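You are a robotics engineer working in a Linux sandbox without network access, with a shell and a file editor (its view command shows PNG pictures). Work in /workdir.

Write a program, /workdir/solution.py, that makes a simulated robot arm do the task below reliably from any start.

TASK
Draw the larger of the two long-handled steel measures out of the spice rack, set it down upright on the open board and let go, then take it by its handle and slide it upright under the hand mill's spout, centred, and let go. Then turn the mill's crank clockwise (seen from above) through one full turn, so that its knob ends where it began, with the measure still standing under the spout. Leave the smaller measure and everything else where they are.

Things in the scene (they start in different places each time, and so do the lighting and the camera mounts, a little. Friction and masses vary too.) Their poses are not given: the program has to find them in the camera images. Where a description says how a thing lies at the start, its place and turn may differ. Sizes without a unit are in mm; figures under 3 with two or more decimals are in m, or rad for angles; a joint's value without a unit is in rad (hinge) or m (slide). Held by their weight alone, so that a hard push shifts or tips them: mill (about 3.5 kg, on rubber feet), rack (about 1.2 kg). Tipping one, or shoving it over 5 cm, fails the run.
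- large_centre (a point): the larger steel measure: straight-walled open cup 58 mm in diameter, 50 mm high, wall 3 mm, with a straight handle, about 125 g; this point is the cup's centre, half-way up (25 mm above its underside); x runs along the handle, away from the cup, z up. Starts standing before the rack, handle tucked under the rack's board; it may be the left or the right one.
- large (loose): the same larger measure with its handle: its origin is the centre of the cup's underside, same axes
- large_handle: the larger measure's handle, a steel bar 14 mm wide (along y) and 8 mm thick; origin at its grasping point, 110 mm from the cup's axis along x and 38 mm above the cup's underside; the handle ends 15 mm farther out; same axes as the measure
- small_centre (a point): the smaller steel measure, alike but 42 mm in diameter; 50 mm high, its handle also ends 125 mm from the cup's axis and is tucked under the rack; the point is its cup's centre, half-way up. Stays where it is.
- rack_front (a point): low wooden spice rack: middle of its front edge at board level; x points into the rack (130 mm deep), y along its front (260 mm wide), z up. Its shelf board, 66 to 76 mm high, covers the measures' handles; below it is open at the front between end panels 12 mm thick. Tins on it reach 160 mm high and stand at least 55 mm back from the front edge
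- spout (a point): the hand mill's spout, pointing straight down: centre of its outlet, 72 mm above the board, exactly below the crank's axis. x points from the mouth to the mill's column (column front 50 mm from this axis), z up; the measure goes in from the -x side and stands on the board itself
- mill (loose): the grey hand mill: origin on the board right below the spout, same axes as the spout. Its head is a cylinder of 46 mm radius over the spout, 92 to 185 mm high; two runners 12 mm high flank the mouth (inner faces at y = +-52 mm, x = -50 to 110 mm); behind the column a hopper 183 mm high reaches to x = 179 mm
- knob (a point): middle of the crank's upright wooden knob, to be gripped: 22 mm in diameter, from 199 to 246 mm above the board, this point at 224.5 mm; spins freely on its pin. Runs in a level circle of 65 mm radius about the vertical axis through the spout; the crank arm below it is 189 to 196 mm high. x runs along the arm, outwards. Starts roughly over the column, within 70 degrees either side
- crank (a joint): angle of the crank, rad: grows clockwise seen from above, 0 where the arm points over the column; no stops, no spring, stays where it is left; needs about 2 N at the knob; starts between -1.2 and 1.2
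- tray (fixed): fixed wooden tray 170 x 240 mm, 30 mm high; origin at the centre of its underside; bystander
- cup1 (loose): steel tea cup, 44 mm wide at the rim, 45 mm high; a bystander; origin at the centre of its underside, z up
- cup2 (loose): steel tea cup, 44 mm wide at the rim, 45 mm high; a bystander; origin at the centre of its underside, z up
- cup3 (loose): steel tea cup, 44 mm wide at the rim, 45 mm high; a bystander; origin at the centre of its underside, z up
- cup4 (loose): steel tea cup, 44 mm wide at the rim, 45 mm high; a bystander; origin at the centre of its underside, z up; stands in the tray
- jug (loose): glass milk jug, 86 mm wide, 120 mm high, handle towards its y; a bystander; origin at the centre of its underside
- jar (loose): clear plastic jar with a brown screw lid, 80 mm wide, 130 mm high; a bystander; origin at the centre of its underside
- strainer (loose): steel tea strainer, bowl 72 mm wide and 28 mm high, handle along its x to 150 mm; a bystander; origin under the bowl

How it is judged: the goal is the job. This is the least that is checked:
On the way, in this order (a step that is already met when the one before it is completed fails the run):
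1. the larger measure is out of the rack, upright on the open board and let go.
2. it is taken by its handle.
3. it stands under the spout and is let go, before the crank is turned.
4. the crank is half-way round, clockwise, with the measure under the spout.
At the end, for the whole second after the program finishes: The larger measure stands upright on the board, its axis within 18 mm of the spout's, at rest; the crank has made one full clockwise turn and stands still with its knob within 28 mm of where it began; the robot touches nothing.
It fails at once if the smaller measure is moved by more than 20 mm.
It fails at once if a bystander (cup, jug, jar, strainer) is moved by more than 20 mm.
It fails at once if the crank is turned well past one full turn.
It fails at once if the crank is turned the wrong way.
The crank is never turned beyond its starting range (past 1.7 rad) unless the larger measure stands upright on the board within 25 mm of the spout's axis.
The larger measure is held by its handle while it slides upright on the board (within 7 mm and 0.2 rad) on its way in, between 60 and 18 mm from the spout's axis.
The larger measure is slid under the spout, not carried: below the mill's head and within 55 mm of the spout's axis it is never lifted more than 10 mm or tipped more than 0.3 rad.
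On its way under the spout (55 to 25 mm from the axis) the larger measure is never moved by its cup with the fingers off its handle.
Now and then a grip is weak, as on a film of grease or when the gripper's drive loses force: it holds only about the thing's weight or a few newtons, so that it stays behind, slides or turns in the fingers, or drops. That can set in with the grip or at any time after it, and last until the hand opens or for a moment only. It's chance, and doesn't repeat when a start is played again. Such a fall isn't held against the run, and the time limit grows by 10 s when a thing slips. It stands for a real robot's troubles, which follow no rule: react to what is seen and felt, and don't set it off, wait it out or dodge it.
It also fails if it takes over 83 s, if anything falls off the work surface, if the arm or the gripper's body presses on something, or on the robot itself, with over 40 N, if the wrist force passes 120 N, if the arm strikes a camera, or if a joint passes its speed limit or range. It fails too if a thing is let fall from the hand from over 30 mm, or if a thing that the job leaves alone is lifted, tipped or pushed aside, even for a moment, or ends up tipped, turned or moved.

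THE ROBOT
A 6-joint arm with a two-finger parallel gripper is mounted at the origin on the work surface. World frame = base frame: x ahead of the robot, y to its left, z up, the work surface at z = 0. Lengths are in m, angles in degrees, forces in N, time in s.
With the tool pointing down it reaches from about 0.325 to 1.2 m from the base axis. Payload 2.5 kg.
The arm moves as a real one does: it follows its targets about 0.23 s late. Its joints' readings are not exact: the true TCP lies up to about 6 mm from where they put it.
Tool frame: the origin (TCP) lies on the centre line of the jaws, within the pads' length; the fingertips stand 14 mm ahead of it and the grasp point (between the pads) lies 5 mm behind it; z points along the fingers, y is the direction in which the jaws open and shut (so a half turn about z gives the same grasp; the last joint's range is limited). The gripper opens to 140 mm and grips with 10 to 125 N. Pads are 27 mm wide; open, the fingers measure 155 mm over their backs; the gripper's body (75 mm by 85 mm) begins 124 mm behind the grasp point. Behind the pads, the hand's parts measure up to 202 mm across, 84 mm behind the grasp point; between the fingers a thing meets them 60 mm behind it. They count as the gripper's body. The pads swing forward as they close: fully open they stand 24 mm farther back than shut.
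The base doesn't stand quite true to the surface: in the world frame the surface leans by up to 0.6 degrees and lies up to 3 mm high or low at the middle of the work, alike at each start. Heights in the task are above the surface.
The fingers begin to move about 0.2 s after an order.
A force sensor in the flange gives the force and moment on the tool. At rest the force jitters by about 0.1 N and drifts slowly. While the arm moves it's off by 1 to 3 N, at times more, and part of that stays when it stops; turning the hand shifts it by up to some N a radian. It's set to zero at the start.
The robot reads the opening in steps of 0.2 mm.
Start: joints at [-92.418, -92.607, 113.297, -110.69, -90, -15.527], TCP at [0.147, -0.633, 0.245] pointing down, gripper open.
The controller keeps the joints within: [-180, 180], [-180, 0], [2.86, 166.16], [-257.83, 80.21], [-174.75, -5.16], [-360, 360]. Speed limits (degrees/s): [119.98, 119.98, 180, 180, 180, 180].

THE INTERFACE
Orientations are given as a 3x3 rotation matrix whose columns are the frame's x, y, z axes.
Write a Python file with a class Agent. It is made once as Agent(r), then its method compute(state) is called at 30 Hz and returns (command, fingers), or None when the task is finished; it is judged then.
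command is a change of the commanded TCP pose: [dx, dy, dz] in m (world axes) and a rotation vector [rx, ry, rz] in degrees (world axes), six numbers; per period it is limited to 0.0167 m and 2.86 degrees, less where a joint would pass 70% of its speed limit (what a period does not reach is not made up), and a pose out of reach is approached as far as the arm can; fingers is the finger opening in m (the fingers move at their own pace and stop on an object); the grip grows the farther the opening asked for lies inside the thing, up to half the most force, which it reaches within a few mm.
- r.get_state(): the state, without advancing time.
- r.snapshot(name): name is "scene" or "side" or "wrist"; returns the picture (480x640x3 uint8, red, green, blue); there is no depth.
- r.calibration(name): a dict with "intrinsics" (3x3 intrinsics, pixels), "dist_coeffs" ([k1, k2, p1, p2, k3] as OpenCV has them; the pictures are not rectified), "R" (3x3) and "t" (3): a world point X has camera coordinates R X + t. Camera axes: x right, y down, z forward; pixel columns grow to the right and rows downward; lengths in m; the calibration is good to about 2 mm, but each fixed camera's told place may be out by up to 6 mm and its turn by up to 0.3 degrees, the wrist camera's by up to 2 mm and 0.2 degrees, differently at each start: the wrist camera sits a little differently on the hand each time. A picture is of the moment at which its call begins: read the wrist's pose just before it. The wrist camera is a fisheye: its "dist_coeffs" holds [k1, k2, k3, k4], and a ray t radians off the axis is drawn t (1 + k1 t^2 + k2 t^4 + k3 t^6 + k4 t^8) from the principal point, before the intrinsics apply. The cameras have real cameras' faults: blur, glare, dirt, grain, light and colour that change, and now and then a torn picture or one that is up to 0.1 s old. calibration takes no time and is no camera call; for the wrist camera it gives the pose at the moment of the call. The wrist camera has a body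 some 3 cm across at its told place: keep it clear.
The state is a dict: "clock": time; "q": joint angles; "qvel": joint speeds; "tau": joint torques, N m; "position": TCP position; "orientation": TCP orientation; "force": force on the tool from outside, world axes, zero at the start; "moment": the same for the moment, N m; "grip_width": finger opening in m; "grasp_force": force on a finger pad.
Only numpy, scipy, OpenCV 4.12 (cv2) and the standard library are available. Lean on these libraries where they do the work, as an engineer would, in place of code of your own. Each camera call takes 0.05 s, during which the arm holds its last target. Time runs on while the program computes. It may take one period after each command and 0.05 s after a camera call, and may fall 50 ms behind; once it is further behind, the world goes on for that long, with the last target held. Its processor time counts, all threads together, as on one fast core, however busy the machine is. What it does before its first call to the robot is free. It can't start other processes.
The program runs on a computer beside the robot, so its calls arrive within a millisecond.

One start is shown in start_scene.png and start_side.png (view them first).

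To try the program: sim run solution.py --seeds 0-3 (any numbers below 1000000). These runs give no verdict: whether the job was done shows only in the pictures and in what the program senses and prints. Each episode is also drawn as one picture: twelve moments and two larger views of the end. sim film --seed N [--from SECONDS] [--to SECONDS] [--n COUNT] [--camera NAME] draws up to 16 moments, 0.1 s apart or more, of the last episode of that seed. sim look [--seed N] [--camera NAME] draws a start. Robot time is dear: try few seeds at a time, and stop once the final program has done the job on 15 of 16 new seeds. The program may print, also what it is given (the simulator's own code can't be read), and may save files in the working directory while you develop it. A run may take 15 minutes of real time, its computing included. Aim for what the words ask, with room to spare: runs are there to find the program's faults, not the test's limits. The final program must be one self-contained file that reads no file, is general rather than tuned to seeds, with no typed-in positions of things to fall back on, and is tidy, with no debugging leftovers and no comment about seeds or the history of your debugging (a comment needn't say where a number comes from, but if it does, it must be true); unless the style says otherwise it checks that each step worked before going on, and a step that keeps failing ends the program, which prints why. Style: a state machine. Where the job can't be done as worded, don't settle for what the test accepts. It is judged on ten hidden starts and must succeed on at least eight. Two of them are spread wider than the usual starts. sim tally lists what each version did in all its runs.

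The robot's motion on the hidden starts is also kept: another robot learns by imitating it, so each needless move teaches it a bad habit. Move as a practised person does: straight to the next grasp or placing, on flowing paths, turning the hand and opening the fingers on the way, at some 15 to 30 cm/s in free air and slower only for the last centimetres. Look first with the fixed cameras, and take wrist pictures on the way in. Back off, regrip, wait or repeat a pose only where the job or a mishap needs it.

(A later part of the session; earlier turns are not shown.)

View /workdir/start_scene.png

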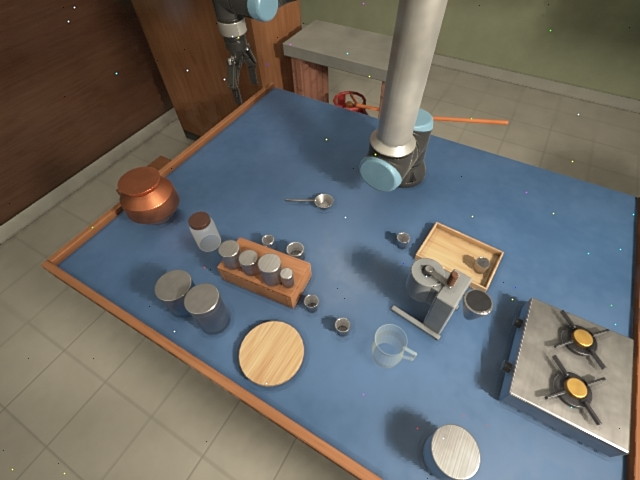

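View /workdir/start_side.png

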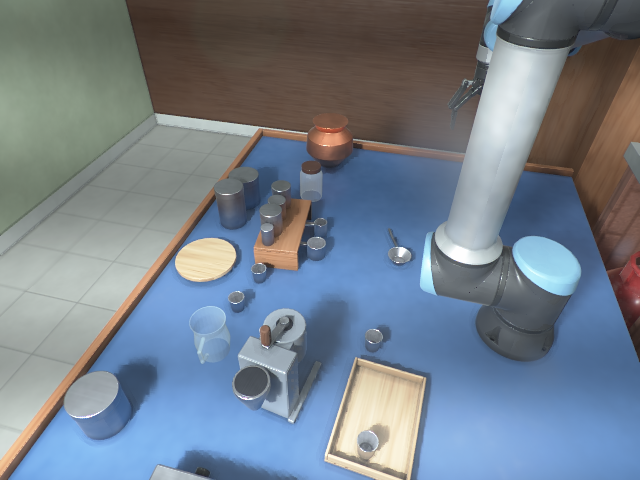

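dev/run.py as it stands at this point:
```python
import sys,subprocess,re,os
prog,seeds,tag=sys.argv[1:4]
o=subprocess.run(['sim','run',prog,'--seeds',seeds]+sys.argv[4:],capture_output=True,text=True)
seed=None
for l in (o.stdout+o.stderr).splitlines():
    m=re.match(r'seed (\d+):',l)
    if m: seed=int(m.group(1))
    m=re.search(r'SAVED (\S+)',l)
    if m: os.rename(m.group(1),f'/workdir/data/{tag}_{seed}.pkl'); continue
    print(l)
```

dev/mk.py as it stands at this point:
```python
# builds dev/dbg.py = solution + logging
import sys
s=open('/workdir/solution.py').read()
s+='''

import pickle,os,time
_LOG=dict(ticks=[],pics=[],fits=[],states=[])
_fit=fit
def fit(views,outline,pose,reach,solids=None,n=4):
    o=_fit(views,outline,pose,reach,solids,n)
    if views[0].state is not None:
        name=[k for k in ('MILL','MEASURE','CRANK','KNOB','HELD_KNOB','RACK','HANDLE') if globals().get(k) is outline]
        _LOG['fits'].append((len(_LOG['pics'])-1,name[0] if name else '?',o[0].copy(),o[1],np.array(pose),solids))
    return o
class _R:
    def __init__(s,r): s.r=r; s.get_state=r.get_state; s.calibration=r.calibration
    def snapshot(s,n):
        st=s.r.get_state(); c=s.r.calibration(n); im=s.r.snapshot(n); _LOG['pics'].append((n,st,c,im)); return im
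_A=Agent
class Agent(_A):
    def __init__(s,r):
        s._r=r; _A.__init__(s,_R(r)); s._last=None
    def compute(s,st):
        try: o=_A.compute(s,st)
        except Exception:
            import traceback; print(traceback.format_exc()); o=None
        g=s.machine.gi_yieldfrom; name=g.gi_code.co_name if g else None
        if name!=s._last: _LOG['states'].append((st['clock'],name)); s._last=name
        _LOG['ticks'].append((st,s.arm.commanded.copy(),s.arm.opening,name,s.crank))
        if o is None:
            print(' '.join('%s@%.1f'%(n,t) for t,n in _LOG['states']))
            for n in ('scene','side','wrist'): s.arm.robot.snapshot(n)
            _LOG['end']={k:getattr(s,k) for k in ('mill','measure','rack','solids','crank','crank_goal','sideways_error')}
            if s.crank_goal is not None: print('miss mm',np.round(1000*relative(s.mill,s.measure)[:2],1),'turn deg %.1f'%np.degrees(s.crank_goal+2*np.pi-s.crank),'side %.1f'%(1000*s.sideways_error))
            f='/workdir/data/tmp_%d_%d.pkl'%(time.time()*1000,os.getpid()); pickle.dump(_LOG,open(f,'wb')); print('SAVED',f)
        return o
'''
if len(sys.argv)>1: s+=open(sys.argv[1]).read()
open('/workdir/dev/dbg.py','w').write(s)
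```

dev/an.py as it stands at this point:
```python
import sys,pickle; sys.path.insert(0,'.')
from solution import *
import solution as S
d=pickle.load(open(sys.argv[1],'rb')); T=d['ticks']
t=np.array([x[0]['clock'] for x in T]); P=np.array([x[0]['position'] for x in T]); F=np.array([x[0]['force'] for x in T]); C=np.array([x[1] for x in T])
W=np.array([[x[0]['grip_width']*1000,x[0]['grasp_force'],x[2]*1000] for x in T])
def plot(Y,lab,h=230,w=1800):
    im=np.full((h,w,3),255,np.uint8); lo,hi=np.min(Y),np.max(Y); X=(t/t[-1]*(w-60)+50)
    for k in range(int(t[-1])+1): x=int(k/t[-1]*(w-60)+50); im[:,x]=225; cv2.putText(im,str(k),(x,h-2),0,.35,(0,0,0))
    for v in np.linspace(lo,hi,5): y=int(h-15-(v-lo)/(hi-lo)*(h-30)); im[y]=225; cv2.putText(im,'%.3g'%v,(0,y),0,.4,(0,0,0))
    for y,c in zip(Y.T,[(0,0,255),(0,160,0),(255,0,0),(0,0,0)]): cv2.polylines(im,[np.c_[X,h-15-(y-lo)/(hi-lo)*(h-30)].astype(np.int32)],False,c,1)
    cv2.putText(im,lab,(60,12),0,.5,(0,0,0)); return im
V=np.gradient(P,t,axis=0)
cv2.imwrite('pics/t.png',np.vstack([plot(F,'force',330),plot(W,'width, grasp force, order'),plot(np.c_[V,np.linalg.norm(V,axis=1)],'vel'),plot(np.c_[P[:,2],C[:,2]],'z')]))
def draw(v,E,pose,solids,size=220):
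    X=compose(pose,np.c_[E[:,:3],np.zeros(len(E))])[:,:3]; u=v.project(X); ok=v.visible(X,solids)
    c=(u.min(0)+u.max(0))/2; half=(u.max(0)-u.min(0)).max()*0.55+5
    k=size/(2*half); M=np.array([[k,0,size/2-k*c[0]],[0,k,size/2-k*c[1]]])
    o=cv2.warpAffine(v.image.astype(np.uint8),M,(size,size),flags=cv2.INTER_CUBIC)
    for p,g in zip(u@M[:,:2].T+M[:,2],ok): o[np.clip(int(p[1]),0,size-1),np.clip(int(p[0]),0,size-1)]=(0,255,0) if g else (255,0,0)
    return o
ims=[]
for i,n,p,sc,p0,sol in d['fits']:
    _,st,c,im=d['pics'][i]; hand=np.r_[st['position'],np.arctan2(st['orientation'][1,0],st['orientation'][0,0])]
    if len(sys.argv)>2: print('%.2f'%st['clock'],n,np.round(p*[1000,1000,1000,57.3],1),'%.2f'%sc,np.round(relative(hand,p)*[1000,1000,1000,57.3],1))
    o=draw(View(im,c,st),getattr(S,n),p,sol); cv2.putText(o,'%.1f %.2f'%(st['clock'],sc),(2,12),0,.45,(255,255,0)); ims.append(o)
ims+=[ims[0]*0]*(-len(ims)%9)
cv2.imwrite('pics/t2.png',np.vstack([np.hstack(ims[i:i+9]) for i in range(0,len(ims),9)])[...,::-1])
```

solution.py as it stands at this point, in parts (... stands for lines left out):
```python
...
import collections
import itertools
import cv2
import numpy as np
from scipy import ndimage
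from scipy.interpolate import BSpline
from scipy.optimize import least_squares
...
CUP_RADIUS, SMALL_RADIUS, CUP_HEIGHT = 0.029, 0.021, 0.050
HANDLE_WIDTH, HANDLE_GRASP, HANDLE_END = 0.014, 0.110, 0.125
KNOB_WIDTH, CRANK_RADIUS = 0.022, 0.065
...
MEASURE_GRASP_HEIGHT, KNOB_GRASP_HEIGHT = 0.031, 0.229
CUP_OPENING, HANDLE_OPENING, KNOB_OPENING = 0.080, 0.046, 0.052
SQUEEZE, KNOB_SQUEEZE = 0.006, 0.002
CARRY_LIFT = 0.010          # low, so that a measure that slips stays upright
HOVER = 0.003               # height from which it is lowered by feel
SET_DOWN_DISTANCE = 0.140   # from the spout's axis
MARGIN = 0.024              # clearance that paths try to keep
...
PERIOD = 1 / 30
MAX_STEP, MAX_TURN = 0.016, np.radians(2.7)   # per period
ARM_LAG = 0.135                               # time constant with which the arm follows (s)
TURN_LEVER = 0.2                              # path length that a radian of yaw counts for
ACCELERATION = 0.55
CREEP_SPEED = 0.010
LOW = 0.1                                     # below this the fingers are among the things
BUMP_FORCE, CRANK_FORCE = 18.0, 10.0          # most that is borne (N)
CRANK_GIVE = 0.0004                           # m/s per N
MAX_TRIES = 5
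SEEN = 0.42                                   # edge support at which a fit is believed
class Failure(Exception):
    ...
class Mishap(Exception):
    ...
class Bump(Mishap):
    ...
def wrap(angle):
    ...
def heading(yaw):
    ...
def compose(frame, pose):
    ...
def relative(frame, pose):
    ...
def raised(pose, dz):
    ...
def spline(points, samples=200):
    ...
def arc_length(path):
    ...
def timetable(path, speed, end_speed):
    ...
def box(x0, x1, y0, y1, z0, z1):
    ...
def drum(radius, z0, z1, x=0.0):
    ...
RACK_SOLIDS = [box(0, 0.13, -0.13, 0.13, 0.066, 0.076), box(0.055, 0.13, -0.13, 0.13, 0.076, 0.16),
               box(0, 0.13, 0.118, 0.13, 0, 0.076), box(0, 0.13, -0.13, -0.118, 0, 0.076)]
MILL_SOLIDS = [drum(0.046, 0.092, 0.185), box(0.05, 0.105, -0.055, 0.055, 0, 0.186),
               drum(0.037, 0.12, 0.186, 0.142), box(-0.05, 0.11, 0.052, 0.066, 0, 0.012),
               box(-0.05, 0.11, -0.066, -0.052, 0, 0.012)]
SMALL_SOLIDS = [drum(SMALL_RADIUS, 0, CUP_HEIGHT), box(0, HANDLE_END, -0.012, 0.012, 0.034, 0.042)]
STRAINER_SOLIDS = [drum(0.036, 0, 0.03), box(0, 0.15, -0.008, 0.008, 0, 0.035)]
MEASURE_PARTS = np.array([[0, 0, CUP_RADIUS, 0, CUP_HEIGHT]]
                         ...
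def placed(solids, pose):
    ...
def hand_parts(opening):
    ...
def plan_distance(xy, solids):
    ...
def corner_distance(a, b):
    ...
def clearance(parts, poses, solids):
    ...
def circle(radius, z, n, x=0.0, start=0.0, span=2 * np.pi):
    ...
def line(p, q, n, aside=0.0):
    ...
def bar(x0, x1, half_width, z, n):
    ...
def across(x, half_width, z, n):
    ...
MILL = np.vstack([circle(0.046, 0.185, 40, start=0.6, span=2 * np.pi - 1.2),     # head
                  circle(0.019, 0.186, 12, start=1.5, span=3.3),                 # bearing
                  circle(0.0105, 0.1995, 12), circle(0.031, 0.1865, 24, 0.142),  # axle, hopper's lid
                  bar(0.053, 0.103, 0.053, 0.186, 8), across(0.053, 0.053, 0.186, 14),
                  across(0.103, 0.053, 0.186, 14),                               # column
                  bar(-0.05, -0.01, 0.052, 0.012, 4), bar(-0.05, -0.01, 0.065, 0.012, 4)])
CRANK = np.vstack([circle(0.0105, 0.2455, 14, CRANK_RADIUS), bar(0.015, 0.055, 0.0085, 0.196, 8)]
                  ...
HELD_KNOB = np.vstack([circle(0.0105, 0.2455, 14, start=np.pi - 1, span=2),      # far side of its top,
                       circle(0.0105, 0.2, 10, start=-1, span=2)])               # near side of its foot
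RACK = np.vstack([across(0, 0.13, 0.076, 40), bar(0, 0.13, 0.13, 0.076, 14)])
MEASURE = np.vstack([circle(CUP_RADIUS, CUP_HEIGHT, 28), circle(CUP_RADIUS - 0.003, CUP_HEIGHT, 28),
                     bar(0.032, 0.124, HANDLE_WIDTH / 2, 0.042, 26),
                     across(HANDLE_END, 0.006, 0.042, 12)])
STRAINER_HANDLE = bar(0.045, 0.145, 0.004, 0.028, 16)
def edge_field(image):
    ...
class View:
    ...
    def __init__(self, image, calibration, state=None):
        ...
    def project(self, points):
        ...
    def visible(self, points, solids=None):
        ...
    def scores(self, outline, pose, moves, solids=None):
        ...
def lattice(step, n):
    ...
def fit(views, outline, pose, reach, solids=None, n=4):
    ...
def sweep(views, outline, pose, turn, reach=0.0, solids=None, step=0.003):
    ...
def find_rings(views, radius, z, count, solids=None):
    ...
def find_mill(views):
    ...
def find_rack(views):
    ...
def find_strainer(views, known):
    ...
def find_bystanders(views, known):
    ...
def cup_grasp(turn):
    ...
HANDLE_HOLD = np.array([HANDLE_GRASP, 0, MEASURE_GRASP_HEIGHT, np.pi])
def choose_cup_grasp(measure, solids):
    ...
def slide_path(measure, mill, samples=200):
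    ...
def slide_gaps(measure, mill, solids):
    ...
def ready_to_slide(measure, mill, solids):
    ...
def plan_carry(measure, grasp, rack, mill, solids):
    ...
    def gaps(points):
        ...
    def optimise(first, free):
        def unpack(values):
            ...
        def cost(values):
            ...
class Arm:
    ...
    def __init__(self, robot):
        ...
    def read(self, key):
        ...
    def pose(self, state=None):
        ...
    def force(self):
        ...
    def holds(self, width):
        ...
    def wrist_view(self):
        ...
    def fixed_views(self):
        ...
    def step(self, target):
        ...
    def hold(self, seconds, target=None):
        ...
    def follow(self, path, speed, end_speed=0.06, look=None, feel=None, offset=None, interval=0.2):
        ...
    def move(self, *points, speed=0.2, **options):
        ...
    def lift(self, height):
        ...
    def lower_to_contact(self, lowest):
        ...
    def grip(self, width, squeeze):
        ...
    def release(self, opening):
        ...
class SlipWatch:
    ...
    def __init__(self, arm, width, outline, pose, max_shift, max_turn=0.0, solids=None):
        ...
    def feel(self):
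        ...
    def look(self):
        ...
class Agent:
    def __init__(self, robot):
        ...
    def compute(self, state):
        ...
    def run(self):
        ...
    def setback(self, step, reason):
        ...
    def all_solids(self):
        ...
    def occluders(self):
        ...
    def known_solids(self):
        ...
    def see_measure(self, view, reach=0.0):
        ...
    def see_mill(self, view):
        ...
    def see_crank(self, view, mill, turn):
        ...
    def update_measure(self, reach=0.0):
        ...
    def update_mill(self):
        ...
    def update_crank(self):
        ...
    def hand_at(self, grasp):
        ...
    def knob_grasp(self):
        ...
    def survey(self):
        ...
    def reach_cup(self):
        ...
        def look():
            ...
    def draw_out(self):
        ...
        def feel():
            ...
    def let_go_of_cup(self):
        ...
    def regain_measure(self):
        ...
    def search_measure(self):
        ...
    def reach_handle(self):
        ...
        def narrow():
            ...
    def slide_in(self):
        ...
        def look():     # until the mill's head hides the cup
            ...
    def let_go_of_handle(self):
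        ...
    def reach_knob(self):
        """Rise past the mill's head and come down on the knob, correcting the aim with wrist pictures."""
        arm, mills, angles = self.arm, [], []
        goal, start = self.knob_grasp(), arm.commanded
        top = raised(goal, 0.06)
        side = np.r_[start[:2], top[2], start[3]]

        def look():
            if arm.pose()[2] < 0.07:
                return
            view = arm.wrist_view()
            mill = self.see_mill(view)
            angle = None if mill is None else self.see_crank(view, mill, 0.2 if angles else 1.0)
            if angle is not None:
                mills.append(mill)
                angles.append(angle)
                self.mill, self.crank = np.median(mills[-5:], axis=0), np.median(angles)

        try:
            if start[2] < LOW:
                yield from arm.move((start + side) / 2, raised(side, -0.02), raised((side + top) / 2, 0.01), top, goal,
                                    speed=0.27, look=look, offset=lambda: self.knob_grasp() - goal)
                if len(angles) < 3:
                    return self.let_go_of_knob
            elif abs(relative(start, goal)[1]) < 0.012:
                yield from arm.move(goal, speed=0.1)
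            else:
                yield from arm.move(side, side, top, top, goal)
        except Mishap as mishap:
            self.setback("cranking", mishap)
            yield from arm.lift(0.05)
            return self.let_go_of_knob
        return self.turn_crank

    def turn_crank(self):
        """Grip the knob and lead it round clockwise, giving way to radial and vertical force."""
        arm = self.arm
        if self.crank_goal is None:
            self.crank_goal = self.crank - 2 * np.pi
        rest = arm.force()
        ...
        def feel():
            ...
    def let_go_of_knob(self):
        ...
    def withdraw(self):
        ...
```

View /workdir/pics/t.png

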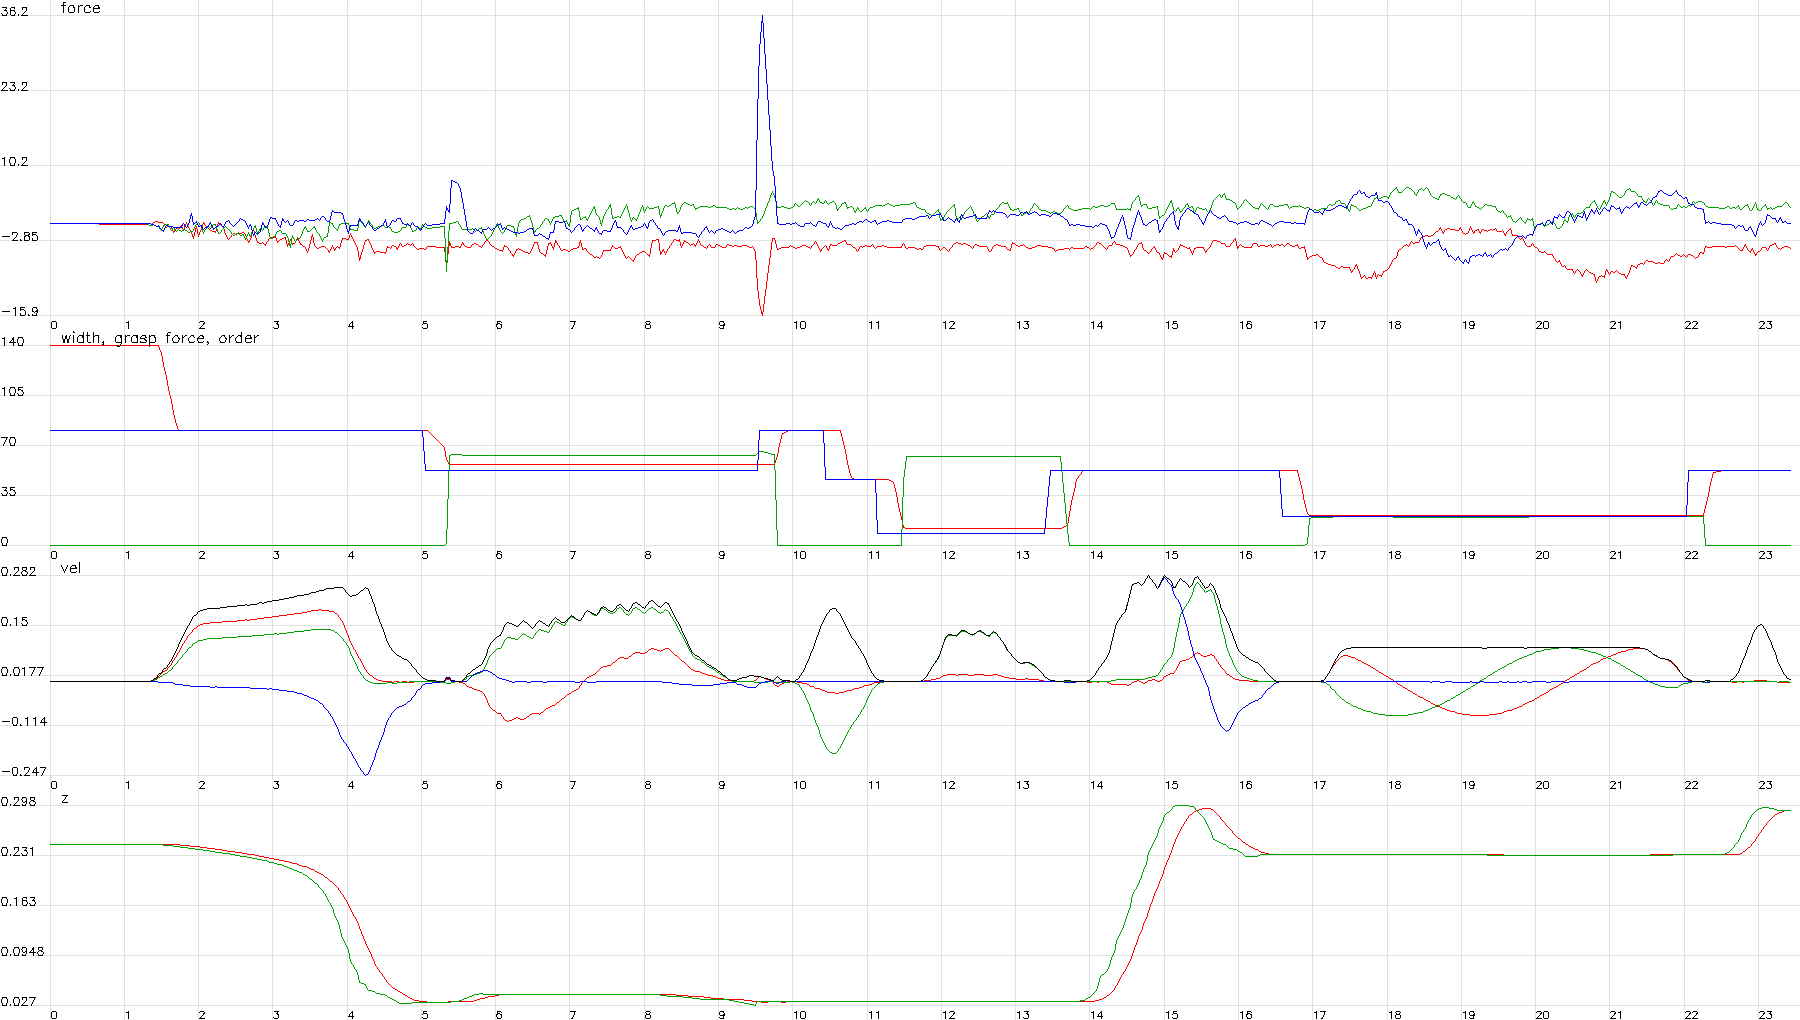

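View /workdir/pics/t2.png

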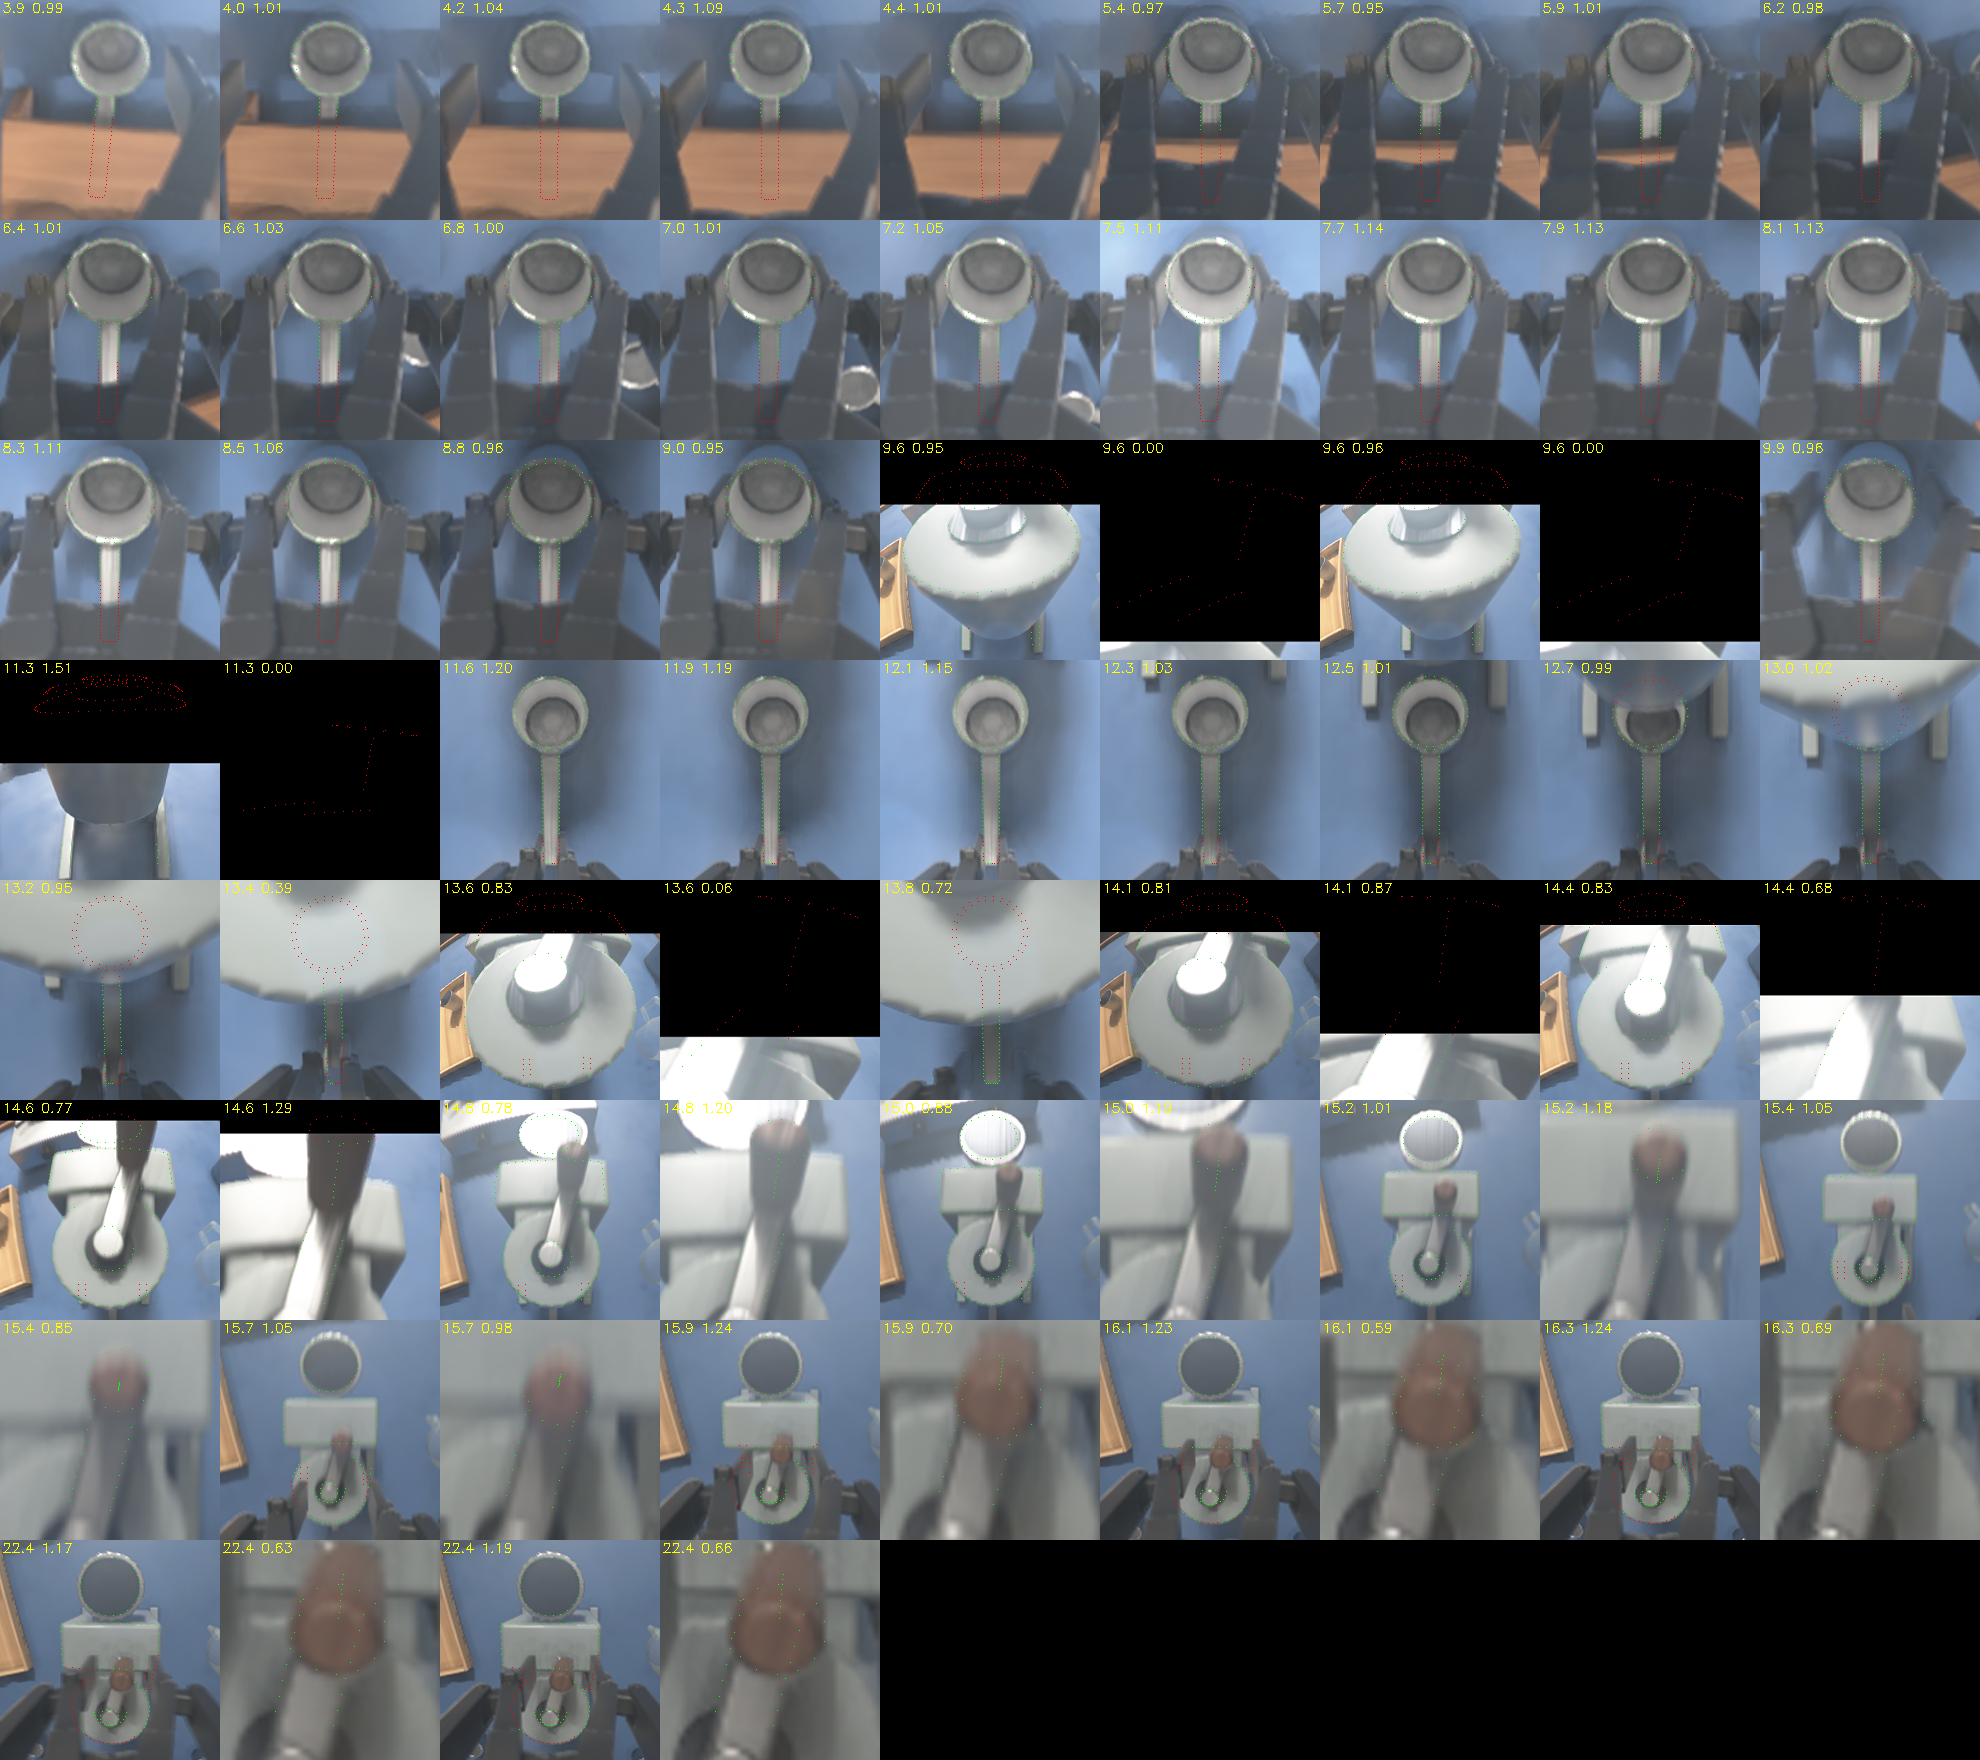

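```bash
cd /workdir; rm data/tmp_*; python3 - <<'E'
s=open('dev/mk.py').read()
s=s.replace("            f='/workdir","            _LOG['pics']=[(n,a,c,cv2.imencode('.jpg',im,[1,97,cv2.IMWRITE_JPEG_SAMPLING_FACTOR,cv2.IMWRITE_JPEG_SAMPLING_FACTOR_444])[1]) for n,a,c,im in _LOG['pics']]\n            f='/workdir")
open('dev/mk.py','w').write(s)
s=open('dev/an.py').read()
s=s.replace("T=d['ticks']","T=d['ticks']; d['pics']=[(n,a,c,cv2.imdecode(im,1)) for n,a,c,im in d['pics']]")
s=s.replace("size=220","size=160").replace("%9","%12").replace("i+9","i+12").replace(",9)])",",12)])")
open('dev/an.py','w').write(s)
E
cat > dev/cr.py <<'E'
import sys,pickle; sys.path.insert(0,'.')
from solution import *
d=pickle.load(open(sys.argv[1],'rb')); T=d['ticks']
i0=[i for i,x in enumerate(T) if x[3]=='turn_crank']; rest=np.mean([x[0]['force'] for x in T[i0[0]-3:i0[0]+1]],0); m=d['end']['mill']
for i in i0[::3]:
    st,c,w,n,a=T[i]; f=st['force']-rest; u=heading(a); p=st['position']
    print('%.2f ang %.0f rad %.1f tan %.1f z %.1f | r %.1f rc %.1f z %.1f w %.1f gf %.0f'%(st['clock'],np.degrees(a-m[3]),f[:2]@u,f[:2]@[-u[1],u[0]],f[2],1000*np.linalg.norm(p[:2]-m[:2]),1000*np.linalg.norm(c[:2]-m[:2]),p[2]*1000,st['grip_width']*1000,st['grasp_force']))
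E
python3 dev/mk.py; python3 dev/run.py dev/dbg.py 6 r2; python3 dev/an.py data/r2_6.pkl v | awk '$1>8.5'; python3 dev/cr.py data/r2_6.pkl
```

View /workdir/pics/t2.png

```text
seed 6: ran (23.07 s, 0.92 s of it while the program computed)
  peaks (forces smoothed over 0.04 s; joint_speed as a share of its limit): {'wrist_N': 16.91, 'joint_speed': 0.4}
  printed:
    done: the measure is under the spout and the crank has made its turn
    reach_cup@0.0 draw_out@4.7 let_go_of_cup@8.8 reach_handle@9.1 slide_in@10.4 let_go_of_handle@12.5 reach_knob@12.9 turn_crank@15.5 let_go_of_knob@20.2 withdraw@20.5 None@21.5
    miss mm [-0.4 -4.3] turn deg 362.1 side -1.7
seed 6 drawn, picture: /workdir/pics/film_36_6.png
1 run
9.05 MILL [554.7 248.5   3.1  90.7] 0.66 [138.8   3.  -29.1   0.6]
9.10 MILL [555.3 247.6   3.8  90.8] 0.63 [137.9   2.2 -28.3   0.6]
9.15 MEASURE [557.8 109.5   3.4 -90.5] 0.81 [ -0.2   0.  -28.6 179.3]
10.83 MEASURE [557.5 110.8   3.4 -89.4] 0.95 [ 1.118e+02  1.000e-01 -3.100e+01 -1.791e+02]
11.05 MEASURE [ 557.5  111.     3.4 -449.5] 0.95 [ 1.118e+02  1.000e-01 -3.100e+01 -1.791e+02]
11.20 MEASURE [ 557.6  114.8    3.5 -449.5] 0.93 [ 1.118e+02  1.000e-01 -3.100e+01 -1.790e+02]
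11.35 MEASURE [ 557.4  128.5    3.5 -449.6] 0.92 [ 1.120e+02  1.000e-01 -3.100e+01 -1.791e+02]
11.50 MEASURE [ 557.2  148.6    3.5 -449.6] 0.87 [ 112.     0.   -31.  -179.2]
11.65 MEASURE [ 556.7  169.6    3.5 -449.4] 0.88 [ 112.     0.2  -31.  -179. ]
11.80 MEASURE [ 556.4  190.6    3.5 -449.5] 0.87 [ 1.119e+02  1.000e-01 -3.100e+01 -1.791e+02]
11.95 MEASURE [ 556.4  210.7    3.5 -449.8] 0.81 [ 111.4   -0.4  -31.  -179.4]
12.67 MILL [554.2 247.7   2.8  90.6] 0.59 [111.5   1.  -31.7   1. ]
12.72 MILL [554.4 247.9   3.   90.7] 0.60 [111.6   0.7 -31.5   1.1]
12.90 MEASURE [ 556.9  247.2    2.9 -451.2] 1.01 [111.   -1.8 -31.5 179.2]
13.65 MILL [555.4 247.3   4.6  90.9] 0.66 [110.9   0.6 -97.7   1.3]
13.65 CRANK [555.4 247.3   4.6  23. ] 0.74 [110.9   0.6 -97.7 -66.6]
13.87 MILL [555.4 247.8   3.7  90.8] 0.75 [ 110.8    1.4 -154.1    1.2]
13.87 CRANK [555.4 247.8   3.7  22.8] 0.91 [ 110.8    1.4 -154.1  -66.8]
14.08 MILL [555.  248.1   3.   90.9] 0.77 [ 107.3    3.9 -212.7    1.2]
14.08 CRANK [555.  248.1   3.   22.7] 0.92 [ 107.3    3.9 -212.7  -66.9]
14.30 MILL [554.7 248.2   3.   90.9] 0.73 [  89.3   12.1 -266.5    1.3]
14.30 CRANK [554.7 248.2   3.   23.6] 0.86 [  89.3   12.1 -266.5  -66. ]
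14.52 MILL [553.8 248.4   2.   90.7] 0.69 [  43.2   32.7 -293.     1.1]
14.52 CRANK [553.8 248.4   2.   24.2] 0.43 [  43.2   32.7 -293.   -65.4]
14.73 MILL [553.6 248.4   1.2  90.8] 0.71 [  -4.2   52.5 -284.8    1.2]
14.73 CRANK [553.6 248.4   1.2  21.2] 0.60 [  -4.2   52.5 -284.8  -68.4]
14.95 MILL [553.1 247.8   1.5  90.7] 0.81 [ -22.6   58.9 -256.4    1.1]
14.95 CRANK [553.1 247.8   1.5  21.4] 0.56 [ -22.6   58.9 -256.4  -68.2]
15.17 MILL [552.9 247.6   1.3  90.7] 0.82 [ -25.5   59.7 -240.9    1. ]
15.17 CRANK [552.9 247.6   1.3  21.5] 0.54 [ -25.5   59.7 -240.9  -68.1]
15.38 MILL [552.8 247.7   2.2  90.6] 0.84 [ -25.7   59.1 -229.9    1. ]
15.38 CRANK [552.8 247.7   2.2  21.5] 0.58 [ -25.7   59.1 -229.9  -68.1]
15.87 HELD_KNOB [ 611.7  272.9    1.7 -270.4] 0.59 [ 1.00e-01  3.00e-01 -2.29e+02  0.00e+00]
16.15 HELD_KNOB [ 612.2  271.8    1.7 -270.4] 0.57 [   0.     0.3 -229.     0. ]
16.37 HELD_KNOB [ 616.8  258.4    1.9 -270.4] 0.56 [   0.    -0.5 -229.     0. ]
16.58 HELD_KNOB [ 617.1  234.2    1.9 -270.4] 0.70 [  -0.5   -0.8 -229.     0. ]
16.80 HELD_KNOB [ 608.6  211.5    1.8 -270.4] 0.66 [  -1.    -0.8 -229.     0. ]
17.02 HELD_KNOB [ 592.9  193.9    1.7 -270.4] 0.74 [  -1.   -1. -229.    0.]
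17.23 HELD_KNOB [ 571.7  183.3    1.5 -270.4] 0.73 [  -1.   -1. -229.    0.]
17.45 HELD_KNOB [ 548.3  181.1    1.3 -270.4] 0.78 [  -1.   -1. -229.    0.]
17.67 HELD_KNOB [ 525.5  187.2    1.  -270.4] 0.87 [  -1.3   -1.  -229.     0. ]
17.88 HELD_KNOB [ 506.5  201.5    0.7 -270.4] 0.77 [  -1.   -1. -229.    0.]
18.10 HELD_KNOB [ 494.   221.8    0.5 -270.4] 0.71 [  -0.5   -1.  -229.    -0. ]
18.32 HELD_KNOB [ 4.893e+02  2.442e+02  4.000e-01 -2.704e+02] 0.85 [  -1.   -1. -229.    0.]
18.53 HELD_KNOB [ 4.931e+02  2.675e+02  4.000e-01 -2.704e+02] 0.88 [  -1.    -0.9 -229.     0. ]
18.75 HELD_KNOB [ 5.041e+02  2.883e+02  5.000e-01 -2.704e+02] 0.62 [  -0.4    0.  -229.     0. ]
18.97 HELD_KNOB [ 523.6  303.3    0.6 -270.4] 0.71 [-1.00e-01 -1.00e+00 -2.29e+02  0.00e+00]
19.18 HELD_KNOB [ 546.3  310.2    0.8 -270.4] 0.82 [  -0.4   -1.  -229.     0. ]
19.40 HELD_KNOB [ 568.9  309.1    1.  -270.4] 0.77 [  -0.   -0. -229.    0.]
19.62 HELD_KNOB [ 591.1  299.3    1.2 -270.4] 0.53 [-1.00e-01 -7.00e-01 -2.29e+02  0.00e+00]
19.83 HELD_KNOB [ 604.5  286.1    1.4 -270.4] 0.54 [  -0.3   -0.3 -229.     0. ]
20.05 HELD_KNOB [ 610.4  276.     1.6 -270.4] 0.62 [ 1.00e-01  4.00e-01 -2.29e+02  0.00e+00]
20.53 MILL [552.7 247.7   1.6  90.6] 0.85 [ -24.2   59.6 -229.     1. ]
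20.53 CRANK [ 552.7  247.7    1.6 -339.4] 0.56 [ -24.2   59.6 -229.   -69. ]
20.58 MILL [552.5 247.6   1.7  90.5] 0.85 [ -24.3   59.7 -228.8    0.9]
20.58 CRANK [ 552.5  247.6    1.7 -339.4] 0.58 [ -24.3   59.7 -228.8  -69. ]
15.47 ang -68 rad -0.1 tan -0.0 z -0.1 | r 64.6 rc 64.5 z 231.1 w 51.9 gf 0
15.57 ang -68 rad -0.1 tan 0.5 z 0.2 | r 64.5 rc 64.5 z 230.6 w 51.9 gf 0
15.67 ang -68 rad -0.1 tan 0.2 z 0.5 | r 64.4 rc 64.5 z 230.6 w 51.9 gf 0
15.77 ang -68 rad 0.0 tan -0.3 z 0.1 | r 64.3 rc 64.5 z 230.5 w 29.7 gf 0
15.87 ang -68 rad 4.1 tan -0.6 z -1.0 | r 64.6 rc 64.5 z 230.8 w 20.8 gf 20
16.02 ang -68 rad 4.0 tan -0.3 z -0.8 | r 64.6 rc 64.6 z 230.8 w 20.8 gf 20
16.12 ang -69 rad 4.1 tan 2.3 z 0.0 | r 64.6 rc 65.1 z 230.8 w 20.8 gf 20
16.27 ang -74 rad 5.3 tan 3.3 z -1.5 | r 64.7 rc 66.0 z 230.8 w 20.8 gf 20
16.37 ang -82 rad 7.7 tan 2.9 z -2.3 | r 64.7 rc 66.1 z 230.9 w 20.8 gf 20
16.52 ang -96 rad 8.4 tan 3.3 z -2.1 | r 65.0 rc 66.2 z 230.9 w 20.8 gf 20
16.67 ang -111 rad 9.1 tan 2.2 z -2.7 | r 65.3 rc 66.3 z 230.9 w 20.8 gf 20
16.77 ang -120 rad 9.0 tan 2.6 z -3.8 | r 65.5 rc 66.4 z 230.9 w 20.8 gf 20
16.92 ang -135 rad 7.8 tan 3.5 z -2.4 | r 65.7 rc 66.5 z 230.8 w 20.8 gf 20
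17.02 ang -145 rad 8.8 tan 1.4 z -3.8 | r 65.8 rc 66.5 z 230.7 w 20.8 gf 20
17.17 ang -159 rad 7.0 tan 2.8 z -3.7 | r 65.9 rc 66.5 z 230.5 w 20.8 gf 20
17.32 ang -174 rad 6.4 tan 1.7 z -2.9 | r 65.8 rc 66.4 z 230.5 w 20.8 gf 20
17.42 ang -183 rad 6.4 tan 2.5 z -2.7 | r 65.7 rc 66.4 z 230.3 w 20.8 gf 20
17.57 ang -197 rad 6.1 tan 4.4 z -3.1 | r 65.6 rc 66.3 z 230.2 w 20.8 gf 20
17.67 ang -207 rad 7.3 tan 2.3 z -1.9 | r 65.4 rc 66.1 z 230.0 w 20.8 gf 20
17.82 ang -221 rad 6.2 tan 2.4 z -1.1 | r 65.3 rc 66.1 z 229.7 w 20.8 gf 20
17.97 ang -236 rad 5.6 tan 2.7 z -0.5 | r 65.0 rc 65.9 z 229.6 w 20.8 gf 20
18.07 ang -245 rad 4.2 tan 3.0 z 0.1 | r 64.8 rc 65.9 z 229.5 w 20.8 gf 20
18.22 ang -260 rad 2.9 tan 3.4 z -2.2 | r 64.6 rc 65.7 z 229.5 w 20.8 gf 20
18.32 ang -270 rad 4.3 tan 3.5 z -2.1 | r 64.2 rc 65.5 z 229.4 w 20.8 gf 20
18.47 ang -284 rad 3.4 tan 2.7 z -1.7 | r 64.0 rc 65.4 z 229.4 w 20.8 gf 20
18.62 ang -299 rad 4.7 tan 2.1 z -0.5 | r 63.7 rc 65.4 z 229.5 w 20.8 gf 20
18.72 ang -308 rad 4.5 tan 2.8 z 0.3 | r 63.6 rc 65.4 z 229.5 w 20.8 gf 20
18.87 ang -323 rad 5.7 tan 3.7 z -0.0 | r 63.5 rc 65.5 z 229.5 w 20.8 gf 20
18.97 ang -333 rad 5.8 tan 3.5 z 1.3 | r 63.4 rc 65.6 z 229.6 w 20.8 gf 20
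19.12 ang -347 rad 3.3 tan 3.3 z 2.6 | r 63.4 rc 65.8 z 229.8 w 20.8 gf 20
19.27 ang -362 rad 2.8 tan 2.9 z 1.4 | r 63.5 rc 66.0 z 229.9 w 20.8 gf 20
19.37 ang -372 rad 1.6 tan 3.1 z 3.1 | r 63.7 rc 66.1 z 230.0 w 20.8 gf 20
19.52 ang -387 rad 0.2 tan 3.8 z 4.6 | r 64.0 rc 66.1 z 230.1 w 20.8 gf 21
19.62 ang -396 rad 1.0 tan 2.2 z 6.3 | r 64.2 rc 65.3 z 230.2 w 20.8 gf 21
19.77 ang -409 rad -0.9 tan 1.7 z 5.4 | r 64.5 rc 65.2 z 230.3 w 20.8 gf 21
19.92 ang -418 rad 0.3 tan 2.3 z 3.9 | r 64.7 rc 65.1 z 230.5 w 20.8 gf 20
20.02 ang -423 rad 1.1 tan 2.5 z 4.2 | r 64.7 rc 64.8 z 230.5 w 20.8 gf 20
20.17 ang -427 rad 2.0 tan 1.7 z 1.9 | r 64.8 rc 64.7 z 230.6 w 20.8 gf 20
```

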